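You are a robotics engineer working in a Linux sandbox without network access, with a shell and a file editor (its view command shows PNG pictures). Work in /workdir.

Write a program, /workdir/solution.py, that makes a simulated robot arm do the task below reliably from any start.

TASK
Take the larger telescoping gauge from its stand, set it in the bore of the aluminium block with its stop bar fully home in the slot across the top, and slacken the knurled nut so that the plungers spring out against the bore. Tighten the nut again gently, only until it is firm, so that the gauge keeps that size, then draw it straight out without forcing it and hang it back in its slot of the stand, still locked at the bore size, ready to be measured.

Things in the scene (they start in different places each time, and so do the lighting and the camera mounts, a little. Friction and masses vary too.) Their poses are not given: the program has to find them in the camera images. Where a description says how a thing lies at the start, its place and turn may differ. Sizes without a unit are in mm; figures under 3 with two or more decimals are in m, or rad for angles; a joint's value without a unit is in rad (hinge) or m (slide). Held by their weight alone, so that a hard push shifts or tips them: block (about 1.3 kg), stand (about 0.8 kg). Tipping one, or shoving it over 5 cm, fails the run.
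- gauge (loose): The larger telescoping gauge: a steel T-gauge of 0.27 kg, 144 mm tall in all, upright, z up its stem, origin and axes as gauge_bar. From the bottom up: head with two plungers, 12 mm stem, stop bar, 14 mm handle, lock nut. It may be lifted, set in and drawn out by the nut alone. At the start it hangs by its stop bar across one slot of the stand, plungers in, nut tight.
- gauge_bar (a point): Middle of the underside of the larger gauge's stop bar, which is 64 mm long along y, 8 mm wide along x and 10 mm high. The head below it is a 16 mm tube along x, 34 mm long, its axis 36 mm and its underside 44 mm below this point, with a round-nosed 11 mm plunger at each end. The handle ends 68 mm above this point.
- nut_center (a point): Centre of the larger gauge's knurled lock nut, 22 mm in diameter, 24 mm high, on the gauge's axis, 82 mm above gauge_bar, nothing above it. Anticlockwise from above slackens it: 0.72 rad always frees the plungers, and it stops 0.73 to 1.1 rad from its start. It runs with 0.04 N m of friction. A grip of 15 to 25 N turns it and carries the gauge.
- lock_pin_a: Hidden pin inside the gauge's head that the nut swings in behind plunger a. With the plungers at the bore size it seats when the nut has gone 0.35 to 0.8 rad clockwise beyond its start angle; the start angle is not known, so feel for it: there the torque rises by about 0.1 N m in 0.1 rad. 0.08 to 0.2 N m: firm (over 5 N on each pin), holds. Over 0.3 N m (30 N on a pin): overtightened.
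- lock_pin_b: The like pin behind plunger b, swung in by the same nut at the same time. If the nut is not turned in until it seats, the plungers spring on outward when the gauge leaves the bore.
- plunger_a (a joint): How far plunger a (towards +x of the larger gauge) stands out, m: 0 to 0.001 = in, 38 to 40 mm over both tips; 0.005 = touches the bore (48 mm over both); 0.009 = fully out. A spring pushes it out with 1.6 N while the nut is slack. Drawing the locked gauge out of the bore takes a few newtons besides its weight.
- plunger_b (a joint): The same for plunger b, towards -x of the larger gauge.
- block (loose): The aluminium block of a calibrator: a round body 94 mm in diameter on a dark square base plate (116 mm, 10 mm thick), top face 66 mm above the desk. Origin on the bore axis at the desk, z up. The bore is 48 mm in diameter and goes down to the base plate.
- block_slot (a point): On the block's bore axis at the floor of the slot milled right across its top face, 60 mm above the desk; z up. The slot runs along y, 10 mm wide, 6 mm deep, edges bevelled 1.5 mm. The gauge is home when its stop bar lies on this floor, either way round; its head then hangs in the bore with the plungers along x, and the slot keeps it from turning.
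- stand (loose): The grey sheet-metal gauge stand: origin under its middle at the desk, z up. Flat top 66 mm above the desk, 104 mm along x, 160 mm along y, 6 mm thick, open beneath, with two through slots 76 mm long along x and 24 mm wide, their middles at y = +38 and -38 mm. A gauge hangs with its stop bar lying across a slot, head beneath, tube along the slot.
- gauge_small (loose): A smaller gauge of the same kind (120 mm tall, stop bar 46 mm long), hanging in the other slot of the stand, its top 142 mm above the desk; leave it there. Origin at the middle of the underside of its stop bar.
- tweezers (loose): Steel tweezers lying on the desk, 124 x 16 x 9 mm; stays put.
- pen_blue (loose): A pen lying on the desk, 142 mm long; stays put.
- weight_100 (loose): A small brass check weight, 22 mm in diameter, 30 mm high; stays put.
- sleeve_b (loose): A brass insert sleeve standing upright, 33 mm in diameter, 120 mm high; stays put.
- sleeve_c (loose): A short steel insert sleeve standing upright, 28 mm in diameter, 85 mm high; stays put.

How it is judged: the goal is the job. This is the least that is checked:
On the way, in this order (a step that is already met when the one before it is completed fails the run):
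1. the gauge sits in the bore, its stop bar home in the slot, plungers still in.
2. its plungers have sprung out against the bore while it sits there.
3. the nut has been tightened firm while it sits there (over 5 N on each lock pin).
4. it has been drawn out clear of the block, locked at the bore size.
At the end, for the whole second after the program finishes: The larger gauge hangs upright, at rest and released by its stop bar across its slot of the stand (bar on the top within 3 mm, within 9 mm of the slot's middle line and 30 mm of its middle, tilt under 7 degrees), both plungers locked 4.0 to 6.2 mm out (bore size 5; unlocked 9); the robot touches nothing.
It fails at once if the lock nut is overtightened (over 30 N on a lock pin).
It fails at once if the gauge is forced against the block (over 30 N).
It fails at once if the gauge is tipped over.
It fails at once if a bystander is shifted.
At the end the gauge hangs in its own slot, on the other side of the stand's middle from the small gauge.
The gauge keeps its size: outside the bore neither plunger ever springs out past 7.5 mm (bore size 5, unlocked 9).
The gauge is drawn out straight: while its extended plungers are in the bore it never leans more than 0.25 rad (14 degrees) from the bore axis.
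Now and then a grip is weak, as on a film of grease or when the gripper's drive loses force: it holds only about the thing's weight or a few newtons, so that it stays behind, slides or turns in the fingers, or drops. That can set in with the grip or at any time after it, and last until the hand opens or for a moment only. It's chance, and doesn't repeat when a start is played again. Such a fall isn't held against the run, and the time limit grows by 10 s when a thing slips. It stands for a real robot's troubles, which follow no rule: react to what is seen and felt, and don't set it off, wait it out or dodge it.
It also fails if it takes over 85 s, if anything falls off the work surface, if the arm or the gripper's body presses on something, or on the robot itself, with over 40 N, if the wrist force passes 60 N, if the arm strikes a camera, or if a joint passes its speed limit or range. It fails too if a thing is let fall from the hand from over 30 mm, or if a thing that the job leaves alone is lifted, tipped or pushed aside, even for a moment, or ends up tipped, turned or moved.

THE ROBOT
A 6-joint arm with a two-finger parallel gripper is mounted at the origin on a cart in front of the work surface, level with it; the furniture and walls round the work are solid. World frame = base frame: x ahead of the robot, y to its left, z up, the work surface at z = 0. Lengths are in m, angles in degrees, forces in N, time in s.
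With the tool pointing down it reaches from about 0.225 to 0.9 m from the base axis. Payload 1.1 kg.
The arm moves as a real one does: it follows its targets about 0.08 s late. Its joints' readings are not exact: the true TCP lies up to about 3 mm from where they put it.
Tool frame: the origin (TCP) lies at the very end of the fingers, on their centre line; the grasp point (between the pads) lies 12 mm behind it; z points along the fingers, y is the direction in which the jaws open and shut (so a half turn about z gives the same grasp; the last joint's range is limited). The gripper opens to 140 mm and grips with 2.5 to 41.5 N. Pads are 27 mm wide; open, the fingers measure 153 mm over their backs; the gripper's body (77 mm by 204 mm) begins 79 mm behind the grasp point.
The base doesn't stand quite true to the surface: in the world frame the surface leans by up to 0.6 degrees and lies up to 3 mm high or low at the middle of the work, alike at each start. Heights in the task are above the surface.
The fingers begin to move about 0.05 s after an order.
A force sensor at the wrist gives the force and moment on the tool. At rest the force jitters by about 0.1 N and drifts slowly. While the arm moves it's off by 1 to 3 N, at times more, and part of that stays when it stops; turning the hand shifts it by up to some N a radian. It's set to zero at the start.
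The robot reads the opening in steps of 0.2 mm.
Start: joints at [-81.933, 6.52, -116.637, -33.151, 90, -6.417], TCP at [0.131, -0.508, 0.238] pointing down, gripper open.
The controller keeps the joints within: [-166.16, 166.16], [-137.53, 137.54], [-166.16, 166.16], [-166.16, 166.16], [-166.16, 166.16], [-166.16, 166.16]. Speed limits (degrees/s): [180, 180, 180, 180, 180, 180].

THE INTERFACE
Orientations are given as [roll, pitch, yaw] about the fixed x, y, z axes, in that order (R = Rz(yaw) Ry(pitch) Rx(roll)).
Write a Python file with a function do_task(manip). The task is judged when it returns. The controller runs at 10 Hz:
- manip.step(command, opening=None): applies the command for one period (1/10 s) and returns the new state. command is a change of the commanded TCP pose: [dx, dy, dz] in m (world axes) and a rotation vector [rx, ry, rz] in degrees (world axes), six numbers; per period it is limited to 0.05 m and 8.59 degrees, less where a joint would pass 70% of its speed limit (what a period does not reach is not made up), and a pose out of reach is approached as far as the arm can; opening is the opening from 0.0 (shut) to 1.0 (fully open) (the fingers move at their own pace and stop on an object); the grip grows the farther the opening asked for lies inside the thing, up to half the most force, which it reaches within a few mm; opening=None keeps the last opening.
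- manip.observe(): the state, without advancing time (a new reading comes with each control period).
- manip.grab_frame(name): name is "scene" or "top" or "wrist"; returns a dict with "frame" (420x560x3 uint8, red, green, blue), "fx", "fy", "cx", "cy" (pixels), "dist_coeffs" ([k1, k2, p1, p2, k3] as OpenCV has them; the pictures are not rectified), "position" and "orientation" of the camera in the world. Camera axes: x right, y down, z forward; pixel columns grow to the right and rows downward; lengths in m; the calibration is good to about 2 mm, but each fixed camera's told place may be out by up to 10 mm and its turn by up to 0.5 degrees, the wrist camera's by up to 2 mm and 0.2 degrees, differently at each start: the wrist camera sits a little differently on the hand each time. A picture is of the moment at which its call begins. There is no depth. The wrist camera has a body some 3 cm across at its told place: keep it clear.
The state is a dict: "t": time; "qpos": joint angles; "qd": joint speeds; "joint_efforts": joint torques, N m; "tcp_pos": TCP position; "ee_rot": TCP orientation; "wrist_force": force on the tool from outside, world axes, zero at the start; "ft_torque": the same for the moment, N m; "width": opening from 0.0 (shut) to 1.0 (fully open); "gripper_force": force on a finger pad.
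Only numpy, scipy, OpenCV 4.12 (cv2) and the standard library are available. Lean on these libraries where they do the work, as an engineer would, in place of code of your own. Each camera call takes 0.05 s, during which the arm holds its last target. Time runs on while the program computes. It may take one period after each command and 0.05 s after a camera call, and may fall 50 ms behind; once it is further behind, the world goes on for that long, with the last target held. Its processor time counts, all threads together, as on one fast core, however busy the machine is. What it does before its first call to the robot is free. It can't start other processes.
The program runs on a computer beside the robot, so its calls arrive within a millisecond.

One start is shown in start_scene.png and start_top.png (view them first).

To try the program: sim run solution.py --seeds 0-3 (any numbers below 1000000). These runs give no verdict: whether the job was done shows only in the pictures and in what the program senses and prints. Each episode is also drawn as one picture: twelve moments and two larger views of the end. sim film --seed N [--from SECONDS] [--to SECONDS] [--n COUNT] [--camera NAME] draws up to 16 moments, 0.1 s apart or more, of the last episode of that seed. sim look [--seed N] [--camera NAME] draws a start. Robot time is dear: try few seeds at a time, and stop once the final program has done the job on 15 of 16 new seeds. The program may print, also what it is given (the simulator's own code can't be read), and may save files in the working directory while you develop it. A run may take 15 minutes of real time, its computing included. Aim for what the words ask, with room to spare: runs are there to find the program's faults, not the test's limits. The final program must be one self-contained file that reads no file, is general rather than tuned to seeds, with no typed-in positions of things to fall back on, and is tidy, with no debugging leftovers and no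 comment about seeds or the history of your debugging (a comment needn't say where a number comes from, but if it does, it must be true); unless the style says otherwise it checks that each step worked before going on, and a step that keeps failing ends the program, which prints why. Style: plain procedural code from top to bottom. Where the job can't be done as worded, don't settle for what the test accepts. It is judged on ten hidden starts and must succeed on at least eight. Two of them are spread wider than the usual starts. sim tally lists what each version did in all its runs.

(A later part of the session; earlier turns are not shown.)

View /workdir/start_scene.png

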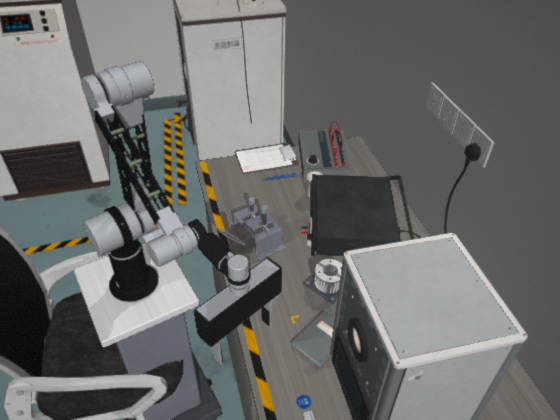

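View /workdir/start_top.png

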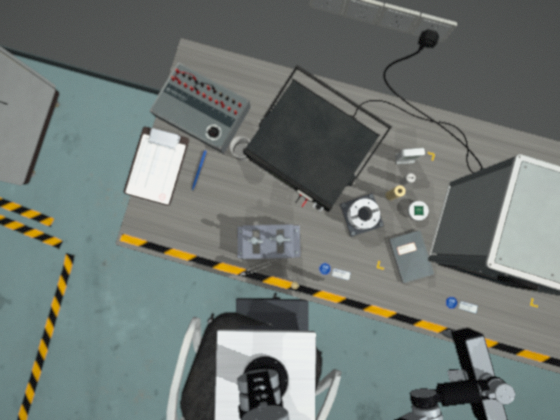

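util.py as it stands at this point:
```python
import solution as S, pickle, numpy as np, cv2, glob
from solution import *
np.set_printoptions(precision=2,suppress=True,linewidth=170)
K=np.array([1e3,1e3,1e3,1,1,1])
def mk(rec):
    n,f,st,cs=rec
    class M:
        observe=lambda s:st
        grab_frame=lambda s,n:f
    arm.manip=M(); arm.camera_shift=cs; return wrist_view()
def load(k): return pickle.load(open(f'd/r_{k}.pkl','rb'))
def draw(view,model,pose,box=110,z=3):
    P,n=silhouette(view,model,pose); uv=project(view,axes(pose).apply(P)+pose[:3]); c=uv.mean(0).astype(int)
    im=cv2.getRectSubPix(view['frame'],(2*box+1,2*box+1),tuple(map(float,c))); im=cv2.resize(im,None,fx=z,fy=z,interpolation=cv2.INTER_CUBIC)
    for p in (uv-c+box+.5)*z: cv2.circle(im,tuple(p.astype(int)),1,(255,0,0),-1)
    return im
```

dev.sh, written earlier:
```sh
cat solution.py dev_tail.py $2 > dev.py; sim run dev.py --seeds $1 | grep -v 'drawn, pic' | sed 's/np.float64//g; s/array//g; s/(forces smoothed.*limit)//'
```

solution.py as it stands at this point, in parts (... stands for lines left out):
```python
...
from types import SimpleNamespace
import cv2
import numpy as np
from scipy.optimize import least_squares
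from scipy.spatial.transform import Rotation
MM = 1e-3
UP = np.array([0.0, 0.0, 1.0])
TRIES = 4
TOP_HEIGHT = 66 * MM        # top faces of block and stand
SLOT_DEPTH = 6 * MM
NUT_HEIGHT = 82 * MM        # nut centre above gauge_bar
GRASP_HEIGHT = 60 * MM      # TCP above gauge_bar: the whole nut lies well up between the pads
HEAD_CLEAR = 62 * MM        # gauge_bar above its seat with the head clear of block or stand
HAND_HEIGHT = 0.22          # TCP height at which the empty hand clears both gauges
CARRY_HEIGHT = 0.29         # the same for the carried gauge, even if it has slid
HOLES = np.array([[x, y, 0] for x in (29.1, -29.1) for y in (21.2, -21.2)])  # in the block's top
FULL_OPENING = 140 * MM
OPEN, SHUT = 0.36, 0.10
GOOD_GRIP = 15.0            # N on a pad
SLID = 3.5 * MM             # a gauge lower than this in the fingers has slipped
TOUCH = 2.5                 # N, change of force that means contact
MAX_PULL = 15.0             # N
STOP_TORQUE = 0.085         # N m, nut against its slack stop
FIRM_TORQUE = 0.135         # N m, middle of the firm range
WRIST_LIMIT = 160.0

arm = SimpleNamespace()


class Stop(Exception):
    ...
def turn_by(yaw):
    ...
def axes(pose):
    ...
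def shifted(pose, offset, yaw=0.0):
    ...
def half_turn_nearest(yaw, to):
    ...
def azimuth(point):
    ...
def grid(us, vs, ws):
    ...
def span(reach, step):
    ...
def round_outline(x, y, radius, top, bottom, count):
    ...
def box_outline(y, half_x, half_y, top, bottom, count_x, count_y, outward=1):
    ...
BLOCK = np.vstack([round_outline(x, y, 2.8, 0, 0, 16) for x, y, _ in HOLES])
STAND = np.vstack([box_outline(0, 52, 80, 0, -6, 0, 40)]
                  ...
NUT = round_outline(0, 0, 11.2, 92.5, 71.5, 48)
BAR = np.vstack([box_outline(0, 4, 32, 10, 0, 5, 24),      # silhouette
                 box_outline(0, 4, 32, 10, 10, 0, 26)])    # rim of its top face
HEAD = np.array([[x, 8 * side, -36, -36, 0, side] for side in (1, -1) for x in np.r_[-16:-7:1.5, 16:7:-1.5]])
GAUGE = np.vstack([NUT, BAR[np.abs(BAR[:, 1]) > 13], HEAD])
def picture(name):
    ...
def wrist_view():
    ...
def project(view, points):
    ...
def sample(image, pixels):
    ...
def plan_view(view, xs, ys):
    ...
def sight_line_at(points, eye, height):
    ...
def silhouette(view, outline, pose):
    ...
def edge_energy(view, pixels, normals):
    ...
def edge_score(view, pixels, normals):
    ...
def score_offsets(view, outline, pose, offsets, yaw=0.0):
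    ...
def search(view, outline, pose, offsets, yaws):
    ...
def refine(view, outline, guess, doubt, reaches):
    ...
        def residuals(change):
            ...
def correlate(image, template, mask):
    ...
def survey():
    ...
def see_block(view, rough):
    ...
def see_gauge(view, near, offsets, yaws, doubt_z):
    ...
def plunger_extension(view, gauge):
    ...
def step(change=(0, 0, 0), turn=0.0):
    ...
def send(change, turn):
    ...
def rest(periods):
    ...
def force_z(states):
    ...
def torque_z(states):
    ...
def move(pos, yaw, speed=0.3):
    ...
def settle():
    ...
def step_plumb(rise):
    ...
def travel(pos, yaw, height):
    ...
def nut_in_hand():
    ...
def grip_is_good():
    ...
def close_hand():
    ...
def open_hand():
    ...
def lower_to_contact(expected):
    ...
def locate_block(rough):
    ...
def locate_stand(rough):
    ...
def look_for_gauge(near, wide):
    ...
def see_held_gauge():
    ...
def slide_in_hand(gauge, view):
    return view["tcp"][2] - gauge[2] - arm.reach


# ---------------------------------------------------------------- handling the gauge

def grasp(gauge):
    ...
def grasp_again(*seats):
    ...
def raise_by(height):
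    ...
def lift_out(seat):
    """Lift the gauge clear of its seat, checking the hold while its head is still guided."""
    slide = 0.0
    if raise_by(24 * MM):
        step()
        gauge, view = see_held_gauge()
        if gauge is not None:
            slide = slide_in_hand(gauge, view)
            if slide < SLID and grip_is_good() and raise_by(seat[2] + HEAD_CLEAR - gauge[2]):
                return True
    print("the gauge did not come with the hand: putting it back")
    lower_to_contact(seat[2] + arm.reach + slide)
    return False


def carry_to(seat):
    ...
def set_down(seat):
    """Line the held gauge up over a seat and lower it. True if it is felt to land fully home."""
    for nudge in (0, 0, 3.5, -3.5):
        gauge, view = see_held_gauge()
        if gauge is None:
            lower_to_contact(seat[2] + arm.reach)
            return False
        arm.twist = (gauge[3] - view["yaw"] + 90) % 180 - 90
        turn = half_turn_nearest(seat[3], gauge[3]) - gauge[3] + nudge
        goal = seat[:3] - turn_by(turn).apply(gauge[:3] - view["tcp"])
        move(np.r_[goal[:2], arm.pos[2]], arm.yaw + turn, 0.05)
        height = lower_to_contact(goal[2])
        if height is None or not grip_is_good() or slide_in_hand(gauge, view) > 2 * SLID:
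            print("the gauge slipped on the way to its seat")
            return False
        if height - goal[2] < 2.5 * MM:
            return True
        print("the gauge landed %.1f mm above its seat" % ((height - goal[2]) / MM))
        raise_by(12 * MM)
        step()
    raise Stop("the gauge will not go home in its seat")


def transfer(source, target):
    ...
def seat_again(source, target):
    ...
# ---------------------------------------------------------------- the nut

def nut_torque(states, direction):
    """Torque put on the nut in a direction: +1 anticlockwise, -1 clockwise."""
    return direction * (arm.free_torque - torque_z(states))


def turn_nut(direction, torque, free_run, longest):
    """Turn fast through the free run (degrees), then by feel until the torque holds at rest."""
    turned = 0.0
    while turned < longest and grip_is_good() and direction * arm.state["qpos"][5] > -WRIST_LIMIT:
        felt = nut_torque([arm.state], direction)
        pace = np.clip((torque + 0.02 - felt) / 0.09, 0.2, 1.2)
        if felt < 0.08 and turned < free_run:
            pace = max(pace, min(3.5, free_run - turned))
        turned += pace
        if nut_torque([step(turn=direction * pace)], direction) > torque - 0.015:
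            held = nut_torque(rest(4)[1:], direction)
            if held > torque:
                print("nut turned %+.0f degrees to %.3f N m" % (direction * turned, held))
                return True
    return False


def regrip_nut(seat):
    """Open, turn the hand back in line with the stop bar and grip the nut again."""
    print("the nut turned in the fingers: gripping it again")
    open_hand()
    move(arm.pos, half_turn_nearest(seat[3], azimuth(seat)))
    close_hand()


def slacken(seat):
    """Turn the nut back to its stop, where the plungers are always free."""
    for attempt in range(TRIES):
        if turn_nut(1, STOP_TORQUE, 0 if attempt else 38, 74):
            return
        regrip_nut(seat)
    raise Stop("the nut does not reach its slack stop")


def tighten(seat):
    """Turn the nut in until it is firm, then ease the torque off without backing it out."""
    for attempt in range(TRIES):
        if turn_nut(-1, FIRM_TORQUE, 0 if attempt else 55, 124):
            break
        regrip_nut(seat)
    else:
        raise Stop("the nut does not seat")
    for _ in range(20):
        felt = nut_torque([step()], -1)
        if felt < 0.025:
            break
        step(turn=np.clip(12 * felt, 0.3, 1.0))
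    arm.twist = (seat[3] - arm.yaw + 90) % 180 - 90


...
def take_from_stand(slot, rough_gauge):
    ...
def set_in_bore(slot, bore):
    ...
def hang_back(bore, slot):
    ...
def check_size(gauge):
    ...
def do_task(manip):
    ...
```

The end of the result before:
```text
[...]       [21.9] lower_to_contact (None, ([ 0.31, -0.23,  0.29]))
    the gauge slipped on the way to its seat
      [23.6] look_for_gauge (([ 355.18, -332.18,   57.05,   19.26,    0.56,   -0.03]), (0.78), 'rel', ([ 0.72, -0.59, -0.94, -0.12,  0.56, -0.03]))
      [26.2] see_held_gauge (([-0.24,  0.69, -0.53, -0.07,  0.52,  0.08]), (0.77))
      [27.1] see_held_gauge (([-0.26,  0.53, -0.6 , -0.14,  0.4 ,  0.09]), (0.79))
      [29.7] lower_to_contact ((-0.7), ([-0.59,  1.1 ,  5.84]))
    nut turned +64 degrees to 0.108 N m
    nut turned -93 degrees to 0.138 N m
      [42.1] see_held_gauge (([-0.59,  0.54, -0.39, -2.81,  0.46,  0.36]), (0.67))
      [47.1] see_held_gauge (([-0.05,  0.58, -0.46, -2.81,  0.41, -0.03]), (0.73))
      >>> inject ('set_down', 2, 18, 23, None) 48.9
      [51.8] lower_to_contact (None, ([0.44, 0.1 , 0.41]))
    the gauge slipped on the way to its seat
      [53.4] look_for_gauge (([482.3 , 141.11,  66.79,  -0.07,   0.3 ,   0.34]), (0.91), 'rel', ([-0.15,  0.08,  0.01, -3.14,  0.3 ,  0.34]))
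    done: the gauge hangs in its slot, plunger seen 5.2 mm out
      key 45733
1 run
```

```bash
cd /workdir; cat > t7.py <<'E'
from util import *
for k in (21545,21200,22556):
    d=load(k); L=d['log']; i=[i for n,i in d['ev'] if n=='lift_out'][-1]
    print(k)
    for s in L[i-16:i+14]: print('  ',round(s['t'],1),s['tcp_pos']*1e3,round(s['ee_rot'][2],2),s['wrist_force'],round(s['ft_torque'][2],3))
    j=[i for n,i in d['ev'] if n=='slacken'][0]; print(' zero',np.mean([s['ft_torque'][2] for s in L[j-16:j-4]]), 'air',np.mean([s['ft_torque'][2] for s in L[i+10:i+22]]))
    V=[mk(r) for r in d['fr'][1:]]; b=see_block(V[1],V[1]['tcp']); 
    for v in V[3:]:
        if np.linalg.norm(v['tcp'][:2]-b[:2])<.02:
            r=refine(v,BLOCK,search(v,BLOCK,b,grid(span(5,.5),span(5,.5),[0]),span(4,1))[1],[3,3,.5,3,.01,.01],(2,1.5)); print(' block',(r[0]-b)*K,r[1])
E
python3 t7.py
```

```text
21545
   44.2 [ 407.44 -160.64  120.28] -29.16 [-0.9  -0.23 -1.  ] 0.106
   44.3 [ 407.45 -160.64  120.28] -29.69 [-0.25 -0.01 -1.08] 0.121
   44.4 [ 407.45 -160.63  120.28] -30.01 [-0.28 -0.02 -1.3 ] 0.1
   44.5 [ 407.45 -160.63  120.28] -30.05 [-0.29 -0.   -1.29] 0.119
   44.6 [ 407.45 -160.63  120.28] -30.05 [-0.32 -0.06 -1.43] 0.124
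   44.7 [ 407.45 -160.63  120.28] -30.05 [-0.3  -0.08 -1.36] 0.102
   44.8 [ 407.45 -160.64  120.28] -30.29 [-0.53 -0.02 -1.17] 0.122
   44.9 [ 407.44 -160.65  120.28] -30.6 [-0.56  0.34 -1.07] 0.133
   45.0 [ 407.43 -160.66  120.28] -30.64 [-0.4   0.29 -1.06] 0.136
   45.1 [ 407.43 -160.67  120.28] -30.65 [-0.37  0.24 -1.05] 0.129
   45.2 [ 407.42 -160.68  120.28] -30.65 [-0.4   0.44 -1.06] 0.146
   45.3 [ 407.41 -160.68  120.28] -30.65 [-0.42  0.37 -1.07] 0.125
   45.4 [ 407.42 -160.71  120.29] -30.3 [-0.69  0.02 -1.48] 0.036
   45.5 [ 407.42 -160.73  120.29] -29.76 [-0.37  0.29 -1.19] 0.04
   45.6 [ 407.42 -160.73  120.29] -29.49 [-0.42 -0.08 -1.47] 0.034
   45.7 [ 407.41 -160.74  120.29] -29.23 [-0.1   0.13 -1.4 ] 0.018
   45.8 [ 407.38 -160.74  120.35] -29.19 [ 0.15 -0.01 -3.27] 0.026
   45.9 [ 406.94 -160.49  120.78] -29.19 [ 0.42 -0.02 -3.16] 0.02
   46.0 [ 406.49 -160.21  122.11] -29.19 [ 0.57  0.17 -3.11] 0.035
   46.1 [ 406.88 -160.45  124.74] -29.19 [ 0.52  0.15 -2.96] 0.017
   46.2 [ 407.32 -160.73  128.04] -29.19 [ 0.02  0.11 -2.36] 0.002
   46.3 [ 407.6  -160.91  131.94] -29.19 [ 0.03 -0.35 -3.61] 0.004
   46.4 [ 407.73 -160.98  136.43] -29.19 [ 0.08 -1.01 -3.38] -0.013
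   46.5 [ 408.01 -161.14  140.8 ] -29.19 [-0.32 -0.11 -3.14] 0.001
   46.6 [ 407.93 -161.09  142.89] -29.19 [-0.04 -0.36 -3.2 ] -0.007
   46.7 [ 407.66 -160.94  143.83] -29.21 [-0.01 -0.42 -3.49] -0.005
   46.8 [ 407.58 -160.89  144.29] -29.22 [-0.06 -0.42 -3.25] -0.007
   47.0 [ 407.47 -160.83  144.34] -29.22 [-0.06 -0.43 -3.8 ] -0.006
   47.1 [ 407.39 -160.64  145.1 ] -29.21 [-0.23 -0.42 -4.3 ] 0.001
   47.2 [ 407.47 -160.53  146.82] -29.2 [-0.38 -0.28 -3.88] -0.014
 zero 0.0005282567728058649 air -0.00611933326585428
 block [ 1.51  1.3  -0.14 -0.34  0.    0.  ] 0.6875
 block [ 2.25  1.54  0.1  -2.61 -0.    0.  ] 0.75
21200
   27.5 [ 399.69 -174.89  122.64] -12.22 [ 0.22 -1.7   6.05] 0.106
   27.6 [ 399.69 -174.89  122.64] -12.74 [ 0.02 -1.51  6.26] 0.113
   27.7 [ 399.68 -174.9   122.64] -12.99 [-0.19 -1.62  6.16] 0.113
   27.8 [ 399.68 -174.9   122.64] -13.02 [ 0.03 -1.52  6.19] 0.115
   27.9 [ 399.69 -174.9   122.64] -13.02 [-0.12 -1.6   6.37] 0.116
   28.0 [ 399.68 -174.9   122.64] -13.02 [-0.12 -1.58  6.27] 0.109
   28.1 [ 399.68 -174.9   122.64] -13.16 [-0.29 -1.66  6.25] 0.128
   28.2 [ 399.68 -174.9   122.64] -13.35 [-0.4  -1.65  6.3 ] 0.135
   28.3 [ 399.68 -174.9   122.64] -13.37 [-0.16 -1.64  6.29] 0.119
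   28.4 [ 399.68 -174.9   122.64] -13.37 [-0.17 -1.64  6.19] 0.131
   28.5 [ 399.68 -174.9   122.64] -13.37 [-0.27 -1.63  6.31] 0.145
   28.6 [ 399.68 -174.9   122.64] -13.37 [-0.22 -1.56  6.48] 0.12
   28.7 [ 399.68 -174.9   122.64] -13.04 [-0.34 -1.72  6.16] 0.032
   28.8 [ 399.68 -174.9   122.64] -12.53 [-0.33 -1.36  6.39] 0.02
   28.9 [ 399.68 -174.89  122.64] -12.3 [ 0.11 -1.42  6.31] 0.015
   29.0 [ 399.68 -174.89  122.64] -12.08 [-0.06 -1.51  6.32] 0.007
   29.1 [ 399.68 -174.89  122.64] -12.06 [-0.2  -1.37  6.17] 0.015
   29.2 [ 399.2  -174.59  122.72] -12.06 [ 0.57 -1.54  2.37] 0.04
   29.3 [ 397.79 -173.51  122.9 ] -12.06 [ 1.18 -0.45 -2.3 ] 0.005
   29.4 [ 396.62 -172.62  123.94] -12.06 [ 0.95 -0.68 -3.48] 0.017
   29.5 [ 396.68 -172.61  126.54] -12.06 [ 0.99 -0.06 -4.54] -0.003
   29.6 [ 397.75 -173.27  130.54] -12.06 [ 0.82 -0.22 -4.14] -0.001
   29.7 [ 398.66 -173.84  134.83] -12.05 [ 0.4  -0.2  -3.22] -0.008
   29.8 [ 399.37 -174.27  138.54] -12.04 [ 0.36 -0.83 -3.42] -0.011
   29.9 [ 399.45 -174.36  140.36] -12.04 [ 0.07 -0.34 -3.08] -0.013
   30.0 [ 399.39 -174.33  141.41] -12.04 [ 0.25 -0.45 -2.84] -0.004
   30.1 [ 399.33 -174.3   141.63] -12.04 [ 0.2  -0.3  -3.11] -0.015
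   30.3 [ 399.25 -174.28  141.68] -12.04 [ 0.14 -0.56 -3.42] -0.017
   30.4 [ 399.15 -174.17  142.38] -12.03 [ 0.01 -0.42 -3.3 ] -0.005
   30.5 [ 399.17 -174.05  143.89] -12.02 [-0.05 -0.05 -3.43] -0.009
 zero -0.011685524728349496 air -0.0108271710754146
 block [ 1.68  0.34 -0.08 -0.06  0.    0.  ] 0.640625
 block [ 1.8   0.37  0.09 -0.05 -0.    0.  ] 0.78125
22556
   28.9 [ 561.02 -320.29  121.35] -7.48 [-0.93 -0.87  4.86] 0.044
   28.9 [ 561.02 -320.29  121.35] -8.65 [-0.52 -1.05  4.89] 0.029
   29.1 [ 561.02 -320.3   121.35] -9.84 [-0.13 -0.88  5.3 ] 0.042
   29.1 [ 561.02 -320.28  121.34] -11.03 [-0.23 -0.74  5.35] 0.044
   29.2 [ 561.02 -320.27  121.34] -12.2 [-0.65 -0.39  5.67] 0.055
   29.4 [ 561.01 -320.27  121.34] -13.32 [-1.22 -0.45  5.65] 0.085
   29.4 [ 561.   -320.28  121.34] -14.23 [-0.72 -0.33  6.09] 0.076
   29.6 [ 561.   -320.28  121.33] -15.01 [-1.42 -0.57  5.85] 0.097
   29.6 [ 560.99 -320.29  121.33] -15.71 [-1.34 -0.42  6.26] 0.123
   29.8 [ 560.99 -320.29  121.33] -16.07 [-1.5  -0.39  6.3 ] 0.12
   29.9 [ 560.98 -320.29  121.33] -16.11 [-1.3  -0.44  6.13] 0.132
   29.9 [ 560.99 -320.29  121.33] -16.12 [-1.31 -0.37  6.04] 0.142
   30.1 [ 560.99 -320.29  121.33] -16.12 [-1.28 -0.32  6.03] 0.134
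   30.1 [ 560.98 -320.29  121.33] -16.12 [-1.32 -0.39  6.07] 0.123
   30.2 [ 560.99 -320.29  121.33] -15.79 [-0.82 -0.18  6.33] 0.04
   30.4 [ 560.99 -320.28  121.33] -15.28 [-0.87 -0.31  5.96] 0.016
   30.4 [ 560.99 -320.29  121.33] -15.21 [-1.22 -0.26  6.15] 0.02
   30.6 [ 560.79 -320.23  121.38] -15.21 [-0.22 -2.09  3.46] 0.045
   30.6 [ 559.74 -319.42  121.46] -15.2 [ 0.56 -0.81  0.77] 0.022
   30.8 [ 558.4  -318.05  121.82] -15.17 [ 0.55 -0.46 -3.23] 0.03
   30.9 [ 557.79 -317.26  123.47] -15.14 [ 0.26 -0.65 -3.67] 0.005
   30.9 [ 558.38 -317.6   127.25] -15.13 [ 0.68 -0.41 -3.82] -0.008
   31.1 [ 559.56 -318.42  132.26] -15.12 [ 0.26  0.63 -4.05] 0.012
   31.1 [ 560.52 -319.11  136.53] -15.1 [-0.73 -0.2  -2.86] 0.015
   31.2 [ 560.84 -319.34  138.55] -15.09 [-0.75  0.14 -3.25] 0.016
   31.4 [ 560.85 -319.35  139.59] -15.08 [-0.94  0.09 -3.17] 0.007
   31.4 [ 560.83 -319.34  139.85] -15.07 [-0.86 -0.07 -3.32] -0.004
   31.6 [ 560.79 -319.31  139.91] -15.07 [-0.82 -0.   -3.55] 0.004
   31.7 [ 560.63 -319.38  140.65] -15.07 [-0.78  0.29 -3.51] -0.005
   31.8 [ 560.51 -319.59  142.21] -15.09 [-0.75  0.03 -3.42] -0.016
 zero -0.005609810503759691 air -0.0015968211080582934
 block [ 0.42  1.3  -0.15 -0.13  0.    0.  ] 0.6875
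 block [ 0.47  1.2   0.05 -0.09 -0.    0.  ] 0.75
```

```bash
cd /workdir; cat > t8.py <<'E'
from util import *
d=load(21545); L=d['log']; i=[i for n,i in d['ev'] if n=='slacken'][0];j=[i for n,i in d['ev'] if n=='lift_out'][-1]
for s in L[i+38:j]: print(round(s['t'],1),s['tcp_pos']*1e3,round(s['ee_rot'][2],1),s['wrist_force'],round(s['ft_torque'][2],3),round(s['width']*140))
E
python3 t8.py | awk 'NR%2==0 || NR>110'
```

```text
30.6 [ 407.36 -160.76  120.25] 99.1 [ 0.75 -0.15  0.03] -0.019 21
30.8 [ 407.37 -160.76  120.25] 101.2 [-0.14 -0.04  0.25] -0.015 21
31.0 [ 407.37 -160.77  120.25] 103.2 [ 0.08 -0.2   0.36] -0.003 21
31.2 [ 407.37 -160.77  120.25] 104.9 [-0.04  0.3   0.  ] -0.003 28
31.4 [ 407.37 -160.77  120.25] 105.0 [ 0.15  0.14 -0.04] -0.013 50
31.6 [ 407.37 -160.77  120.26] 104.6 [-0.25  0.15 -0.08] 0.003 50
31.8 [ 407.37 -160.77  120.26] 99.9 [ 0.2   1.59 -0.65] 0.007 50
32.0 [ 407.37 -160.77  120.26] 89.7 [-0.61  0.65 -1.65] 0.007 50
32.2 [ 407.37 -160.77  120.26] 76.2 [ 0.15 -1.27 -1.26] -0.001 50
32.4 [ 407.37 -160.77  120.26] 61.4 [-0.66  2.1  -0.07] 0.014 50
32.6 [ 407.37 -160.77  120.26] 47.5 [-1.22 -0.84 -0.41] -0.009 50
32.8 [ 407.37 -160.77  120.26] 36.6 [ 0.38  0.32 -1.54] 0.003 50
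33.0 [ 407.37 -160.77  120.26] 30.8 [ 0.59  0.39 -0.24] -0.011 50
33.2 [ 407.37 -160.77  120.26] 30.0 [ 0.19  0.02 -0.11] -0.01 27
33.4 [ 407.38 -160.74  120.25] 30.0 [ 0.06  0.31 -0.11] -0.006 21
33.6 [ 407.4  -160.75  120.26] 30.5 [ 0.26  0.21 -0.46] -0.033 21
33.8 [ 407.37 -160.83  120.26] 32.2 [-0.44 -0.31 -0.59] -0.047 21
34.0 [ 407.36 -160.85  120.26] 33.6 [ 0.01 -0.04 -0.13] -0.04 21
34.2 [ 407.36 -160.85  120.26] 35.0 [-0.61  0.53 -0.59] -0.033 21
34.4 [ 407.36 -160.85  120.26] 36.5 [ 0.09 -0.12 -0.03] -0.036 21
34.6 [ 407.36 -160.85  120.26] 37.9 [-0.25  0.12 -0.09] -0.035 21
34.8 [ 407.36 -160.85  120.27] 39.2 [-0.08  0.   -0.63] -0.04 21
35.0 [ 407.36 -160.85  120.27] 40.5 [-0.3   0.53 -0.46] -0.035 21
35.2 [ 407.36 -160.85  120.27] 41.9 [ 0.07  0.04 -0.63] -0.034 21
35.4 [ 407.37 -160.85  120.27] 43.3 [ 0.04 -0.37 -0.35] -0.042 21
35.6 [ 407.36 -160.86  120.27] 44.7 [ 0.16 -0.15 -0.08] -0.037 21
35.8 [ 407.36 -160.86  120.27] 46.0 [-0.31 -0.06 -0.24] -0.059 21
36.0 [ 407.36 -160.86  120.27] 47.1 [ 0.08  0.07 -0.37] -0.06 21
36.2 [ 407.36 -160.86  120.27] 48.3 [-0.19 -0.12 -0.54] -0.045 21
36.4 [ 407.36 -160.86  120.27] 49.6 [-0.56  0.4  -0.22] -0.034 21
36.6 [ 407.36 -160.87  120.27] 51.0 [-0.06 -0.05 -0.75] -0.056 21
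36.8 [ 407.36 -160.87  120.27] 52.2 [-0.14  0.27 -0.46] -0.034 21
37.0 [ 407.36 -160.87  120.27] 53.6 [ 0.19 -0.11 -0.72] -0.046 21
37.2 [ 407.36 -160.87  120.27] 55.0 [ 0.22 -0.32 -0.5 ] -0.057 21
37.4 [ 407.36 -160.87  120.27] 56.3 [-0.01  0.13 -0.4 ] -0.053 21
37.6 [ 407.36 -160.88  120.27] 57.6 [-0.35 -0.07 -0.5 ] -0.04 21
37.8 [ 407.4  -160.8   120.28] 59.1 [ 0.   -0.63 -0.25] -0.046 21
38.0 [ 407.4  -160.79  120.28] 60.5 [ 0.03 -0.55 -0.28] -0.032 21
38.2 [ 407.39 -160.79  120.29] 62.0 [ 0.13 -0.19 -0.58] -0.04 21
38.4 [ 407.39 -160.78  120.3 ] 63.4 [ 0.24 -0.28 -1.18] -0.039 21
38.6 [ 407.39 -160.78  120.3 ] 64.8 [-0.44 -0.01 -0.44] -0.074 21
38.8 [ 407.39 -160.78  120.3 ] 65.2 [-0.11 -0.24 -0.7 ] -0.128 21
39.0 [ 407.39 -160.78  120.3 ] 65.2 [-0.16 -0.34 -0.77] -0.12 21
39.2 [ 407.36 -160.77  120.28] 60.6 [-0.54  0.15 -1.21] 0.033 21
39.4 [ 407.36 -160.77  120.28] 53.7 [-0.82  0.26 -1.51] 0.023 21
39.6 [ 407.36 -160.76  120.28] 46.7 [-0.28 -0.58 -0.61] 0.047 21
39.8 [ 407.36 -160.77  120.28] 39.7 [-0.62 -0.43 -0.17] 0.039 21
40.0 [ 407.37 -160.76  120.28] 32.7 [-0.77  0.15 -0.9 ] 0.025 21
40.2 [ 407.37 -160.76  120.28] 25.7 [-1.28 -0.4  -0.89] 0.043 21
40.4 [ 407.37 -160.76  120.28] 18.7 [-0.76  0.69 -1.05] 0.048 21
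40.6 [ 407.37 -160.77  120.28] 12.1 [-0.42  0.37 -0.73] 0.025 21
40.8 [ 407.37 -160.77  120.28] 8.7 [-1.01  0.   -1.2 ] 0.036 21
41.0 [ 407.37 -160.77  120.28] 6.2 [-1.02  0.17 -0.75] 0.034 21
41.2 [ 407.37 -160.77  120.28] 3.8 [-0.49  0.27 -1.43] 0.033 21
41.4 [ 407.36 -160.77  120.28] 1.4 [-0.62  0.24 -1.32] 0.031 21
41.5 [ 407.37 -160.77  120.28] 0.2 [-0.88  0.3  -1.1 ] 0.033 21
41.6 [ 407.36 -160.78  120.28] -1.0 [-1.09 -0.43 -0.99] 0.042 21
41.7 [ 407.37 -160.78  120.29] -2.2 [-0.81  0.11 -0.47] 0.029 21
41.8 [ 407.36 -160.78  120.28] -3.4 [-0.63  0.03 -0.49] 0.035 21
41.9 [ 407.36 -160.78  120.28] -4.6 [-0.73  0.16 -0.77] 0.033 21
42.0 [ 407.36 -160.78  120.28] -5.8 [-0.89 -0.02 -0.75] 0.055 21
42.1 [ 407.36 -160.78  120.28] -7.0 [-1.14 -0.32 -0.71] 0.038 21
42.2 [ 407.36 -160.78  120.29] -8.1 [-1.12 -0.22 -0.69] 0.05 21
42.3 [ 407.37 -160.78  120.29] -9.3 [-0.66 -0.07 -0.7 ] 0.024 21
42.4 [ 407.37 -160.77  120.29] -10.5 [-0.65  0.15 -0.64] 0.038 21
42.5 [ 407.37 -160.77  120.28] -11.7 [-1.17 -0.   -0.56] 0.031 21
42.6 [ 407.37 -160.77  120.28] -12.9 [-1.86 -0.56 -0.59] 0.044 21
42.7 [ 407.37 -160.77  120.28] -14.1 [-1.21 -0.68 -0.86] 0.034 21
42.8 [ 407.37 -160.77  120.28] -15.3 [-0.81 -0.73 -0.41] 0.045 21
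42.9 [ 407.37 -160.77  120.28] -16.5 [-1.05 -0.66 -0.51] 0.041 21
43.0 [ 407.37 -160.77  120.28] -17.7 [-1.87 -0.64 -0.83] 0.037 21
43.1 [ 407.37 -160.77  120.28] -18.9 [-1.88  0.19 -1.03] 0.036 21
43.2 [ 407.37 -160.77  120.28] -20.1 [-1.49 -0.77 -0.24] 0.045 21
43.3 [ 407.37 -160.76  120.28] -21.3 [-1.5  -0.61 -0.91] 0.041 21
43.4 [ 407.37 -160.77  120.29] -22.5 [-1.34 -0.42 -0.61] 0.038 21
43.5 [ 407.37 -160.77  120.28] -23.7 [-0.82 -0.55 -0.22] 0.042 21
43.6 [ 407.37 -160.77  120.29] -24.9 [-0.94 -0.51  0.02] 0.066 21
43.7 [ 407.36 -160.77  120.28] -26.0 [-2.09 -0.28 -0.67] 0.091 21
43.8 [ 407.36 -160.78  120.28] -26.9 [-1.45 -0.69 -0.3 ] 0.105 21
43.9 [ 407.41 -160.71  120.28] -27.6 [-1.07 -0.42 -1.1 ] 0.106 21
44.0 [ 407.42 -160.68  120.29] -28.2 [-1.27 -0.54 -0.84] 0.117 21
44.1 [ 407.44 -160.66  120.28] -28.7 [-0.44 -0.48 -1.13] 0.109 21
44.2 [ 407.44 -160.64  120.28] -29.2 [-0.9  -0.23 -1.  ] 0.106 21
44.3 [ 407.45 -160.64  120.28] -29.7 [-0.25 -0.01 -1.08] 0.121 21
44.4 [ 407.45 -160.63  120.28] -30.0 [-0.28 -0.02 -1.3 ] 0.1 21
44.5 [ 407.45 -160.63  120.28] -30.0 [-0.29 -0.   -1.29] 0.119 21
44.6 [ 407.45 -160.63  120.28] -30.0 [-0.32 -0.06 -1.43] 0.124 21
44.7 [ 407.45 -160.63  120.28] -30.0 [-0.3  -0.08 -1.36] 0.102 21
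44.8 [ 407.45 -160.64  120.28] -30.3 [-0.53 -0.02 -1.17] 0.122 21
44.9 [ 407.44 -160.65  120.28] -30.6 [-0.56  0.34 -1.07] 0.133 21
45.0 [ 407.43 -160.66  120.28] -30.6 [-0.4   0.29 -1.06] 0.136 21
45.1 [ 407.43 -160.67  120.28] -30.6 [-0.37  0.24 -1.05] 0.129 21
45.2 [ 407.42 -160.68  120.28] -30.6 [-0.4   0.44 -1.06] 0.146 21
45.3 [ 407.41 -160.68  120.28] -30.6 [-0.42  0.37 -1.07] 0.125 21
45.4 [ 407.42 -160.71  120.29] -30.3 [-0.69  0.02 -1.48] 0.036 21
45.5 [ 407.42 -160.73  120.29] -29.8 [-0.37  0.29 -1.19] 0.04 21
45.6 [ 407.42 -160.73  120.29] -29.5 [-0.42 -0.08 -1.47] 0.034 21
45.7 [ 407.41 -160.74  120.29] -29.2 [-0.1   0.13 -1.4 ] 0.018 21
```

```bash
cd /workdir; python3 - <<'E'
s=open('solution.py').read()
def rep(a,b):
    global s
    assert s.count(a)==1,a
    s=s.replace(a,b)
def between(a,b,new):
    global s
    i=s.index(a); j=s.index(b,i); s=s[:i]+new+s[j:]
rep("FIRM_TORQUE = 0.135         # N m, middle of the firm range","FIRM_TORQUE = 0.13          # N m, near the middle of the firm range\nLEAST_FIRM = 0.095          # N m, enough if the block or the fingers give way before that")
between("def turn_nut","def slacken",'''def turn_nut(direction, torque, free_run, longest):
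    """Turn fast through the free run (degrees), then by feel until the torque holds at rest."""
    turned = under_load = 0.0
    while turned < longest and grip_is_good() and direction * arm.state["qpos"][5] > -WRIST_LIMIT:
        felt = nut_torque([arm.state], direction)
        pace = np.clip((torque + 0.02 - felt) / 0.09, 0.2, 1.2)
        if felt < 0.08 and turned < free_run:
            pace = max(pace, min(3.5, free_run - turned))
        turned += pace
        under_load += pace if felt > LEAST_FIRM else 0.0
        enough = torque if under_load < 4 else min(torque, LEAST_FIRM)
        if nut_torque([step(turn=direction * pace)], direction) > enough - 0.015:
            held = nut_torque(rest(4)[1:], direction)
            if held > enough:
                print("nut turned %+.0f degrees to %.3f N m" % (direction * turned, held))
                return True
    return False


def regrip_nut(seat):
    """Turn the open hand back in line with the stop bar, grip again and press the gauge home."""
    print("the nut turned in the fingers: gripping it again")
    open_hand()
    move(arm.pos, half_turn_nearest(seat[3], azimuth(seat)))
    free = force_z(rest(3)[1:])
    close_hand()
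    for _ in range(7):
        if step(-0.5 * MM * UP)["wrist_force"][2] - free > TOUCH:
            break


''')
rep('''    arm.twist = (seat[3] - arm.yaw + 90) % 180 - 90
''','')
rep('''            slide = slide_in_hand(gauge, view)
''','''            slide, arm.twist = slide_in_hand(gauge, view), twist_in_hand(gauge, view)
''')
rep('''        arm.twist = (gauge[3] - view["yaw"] + 90) % 180 - 90
''','')
rep('''    return view["tcp"][2] - gauge[2] - arm.reach
''','''    return view["tcp"][2] - gauge[2] - arm.reach


def twist_in_hand(gauge, view):
    return half_turn_nearest(gauge[3] - view["yaw"], 0)
''')
open('solution.py','w').write(s)
E
(cat inj.py; echo "FAULTS=[('carry_to',0,12,21.8,1),('tighten',0,30,23,None),('lift_out',1,1,22,2)]") > i4.py
(cat inj.py; echo "FAULTS=[('set_down',0,10,21.9,1),('lift_out',1,16,23,None)]") > i5.py
sh dev.sh 14 i4.py; sh dev.sh 38 i5.py
```

```text
seed 14: ran (49.83 s, 0.23 s of it while the program computed)
  peaks : {'wrist_N': 7.47, 'joint_speed': 0.52}
  printed:
      [5.2] locate_block (([ 406.61, -161.01,   60.19,   30.02,    0.  ,    0.  ]), ([1.8 , 0.28, 0.  ]))
      [7.3] locate_stand (([576.49, 116.74,  68.5 ,  -1.21,   0.  ,   0.  ]), (0.78))
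      [8.0] look_for_gauge (([576.24, 116.77,  68.46,  -9.01,   0.38,   0.  ]), (0.72), 'rel', ([ 0.76,  0.01, -0.04,  1.2 ,  0.38,  0.  ]))
      [10.3] see_held_gauge (([-0.77,  0.3 , -1.81,  0.04,  0.35,  0.21]), (0.74))
      [11.4] see_held_gauge (([-0.73,  0.32, -1.35,  0.03,  0.52,  0.32]), (0.78))
      >>> inject ('carry_to', 0, 12, 21.8, 1) 13.9
      [15.6] see_held_gauge (([-1.09, -0.39, -2.26, -0.01,  0.18,  0.62]), (0.74))
      [19.9] lower_to_contact ((-0.7), ([-0.7 ,  1.31,  5.78]))
    nut turned +51 degrees to 0.106 N m
      >>> inject ('tighten', 0, 30, 23, None) 26.2
    the nut turned in the fingers: gripping it again
    nut turned -20 degrees to 0.141 N m
      >>> inject ('lift_out', 1, 1, 22, 2) 37.2
      [38.3] see_held_gauge (([-1.12, -0.61, -2.35, 15.87, -0.03,  0.46]), (0.67))
      [42.6] see_held_gauge (([-0.54, -0.33, -2.27,  0.23, -0.08, -0.09]), (0.75))
      [46.9] lower_to_contact ((-0.4), ([-0.06, -1.47,  4.71]))
      [48.5] look_for_gauge (([577.71, 117.61,  67.7 ,  -1.57,   0.49,  -0.01]), (0.68), 'rel', ([ 1.22,  0.87,  0.2 , -0.37,  0.49, -0.01]))
    done: the gauge hangs in its slot, plunger seen 4.8 mm out
      key 21545
1 run
seed 38: ran (50.52 s, 0.37 s of it while the program computed)
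  peaks : {'wrist_N': 9.3, 'joint_speed': 0.48}
  printed:
      [4.9] locate_block (([ 355.19, -324.22,   59.53,   18.3 ,    0.  ,    0.  ]), ([2.05, 0.41, 0.  ]))
      [7.1] locate_stand (([500.28,  43.97,  69.  ,  -8.81,   0.  ,   0.  ]), (0.83))
      [7.9] look_for_gauge (([499.01,  43.92,  68.47, -16.45,   0.5 ,   0.52]), (0.88), 'rel', ([-0.28, -0.2 , -0.53,  1.36,  0.5 ,  0.52]))
      [10.1] see_held_gauge (([-1.34,  0.64, -2.11, -0.18,  0.46,  0.31]), (0.81))
      [11.3] see_held_gauge (([-1.45,  0.69, -2.19, -0.1 ,  0.46,  0.37]), (0.82))
      [15.7] see_held_gauge (([-1.49, -0.28, -1.74,  0.06,  0.02,  0.58]), (0.72))
      >>> inject ('set_down', 0, 10, 21.9, 1) 16.7
      [20.0] lower_to_contact ((-0.3), ([-0.44,  0.91,  5.57]))
    nut turned +57 degrees to 0.149 N m
    nut turned -93 degrees to 0.136 N m
      [31.7] see_held_gauge (([-1.94,  0.67, -2.41, 31.47,  0.43,  0.58]), (0.62))
      >>> inject ('lift_out', 1, 16, 23, None) 32.2
    the gauge did not come with the hand: putting it back
      [33.0] lower_to_contact (None, ([-0.03, -0.17, -0.35]))
      [35.0] look_for_gauge (([ 355.08, -324.2 ,   58.01,   16.33,    0.42,    0.32]), (0.63), 'rel', ([-0.11,  0.02, -1.52, -1.98,  0.42,  0.32]))
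      [37.6] see_held_gauge (([-0.66,  0.34, -1.46,  0.7 ,  0.55,  0.18]), (0.64))
      [38.8] see_held_gauge (([-0.59,  0.28, -0.45,  0.53,  0.44,  0.55]), (0.75))
      [43.3] see_held_gauge (([-0.27,  0.61, -0.27, -0.13,  0.58,  0.27]), (0.81))
      [47.6] lower_to_contact ((-0.3), ([-0.4 ,  0.56,  3.84]))
      [49.2] look_for_gauge (([500.73,  43.58,  67.21,  -8.97,   0.39,   0.17]), (0.89), 'rel', ([ 0.45, -0.39,  0.07, -0.15,  0.39,  0.17]))
    done: the gauge hangs in its slot, plunger seen 5.0 mm out
      key 29736
1 run
```

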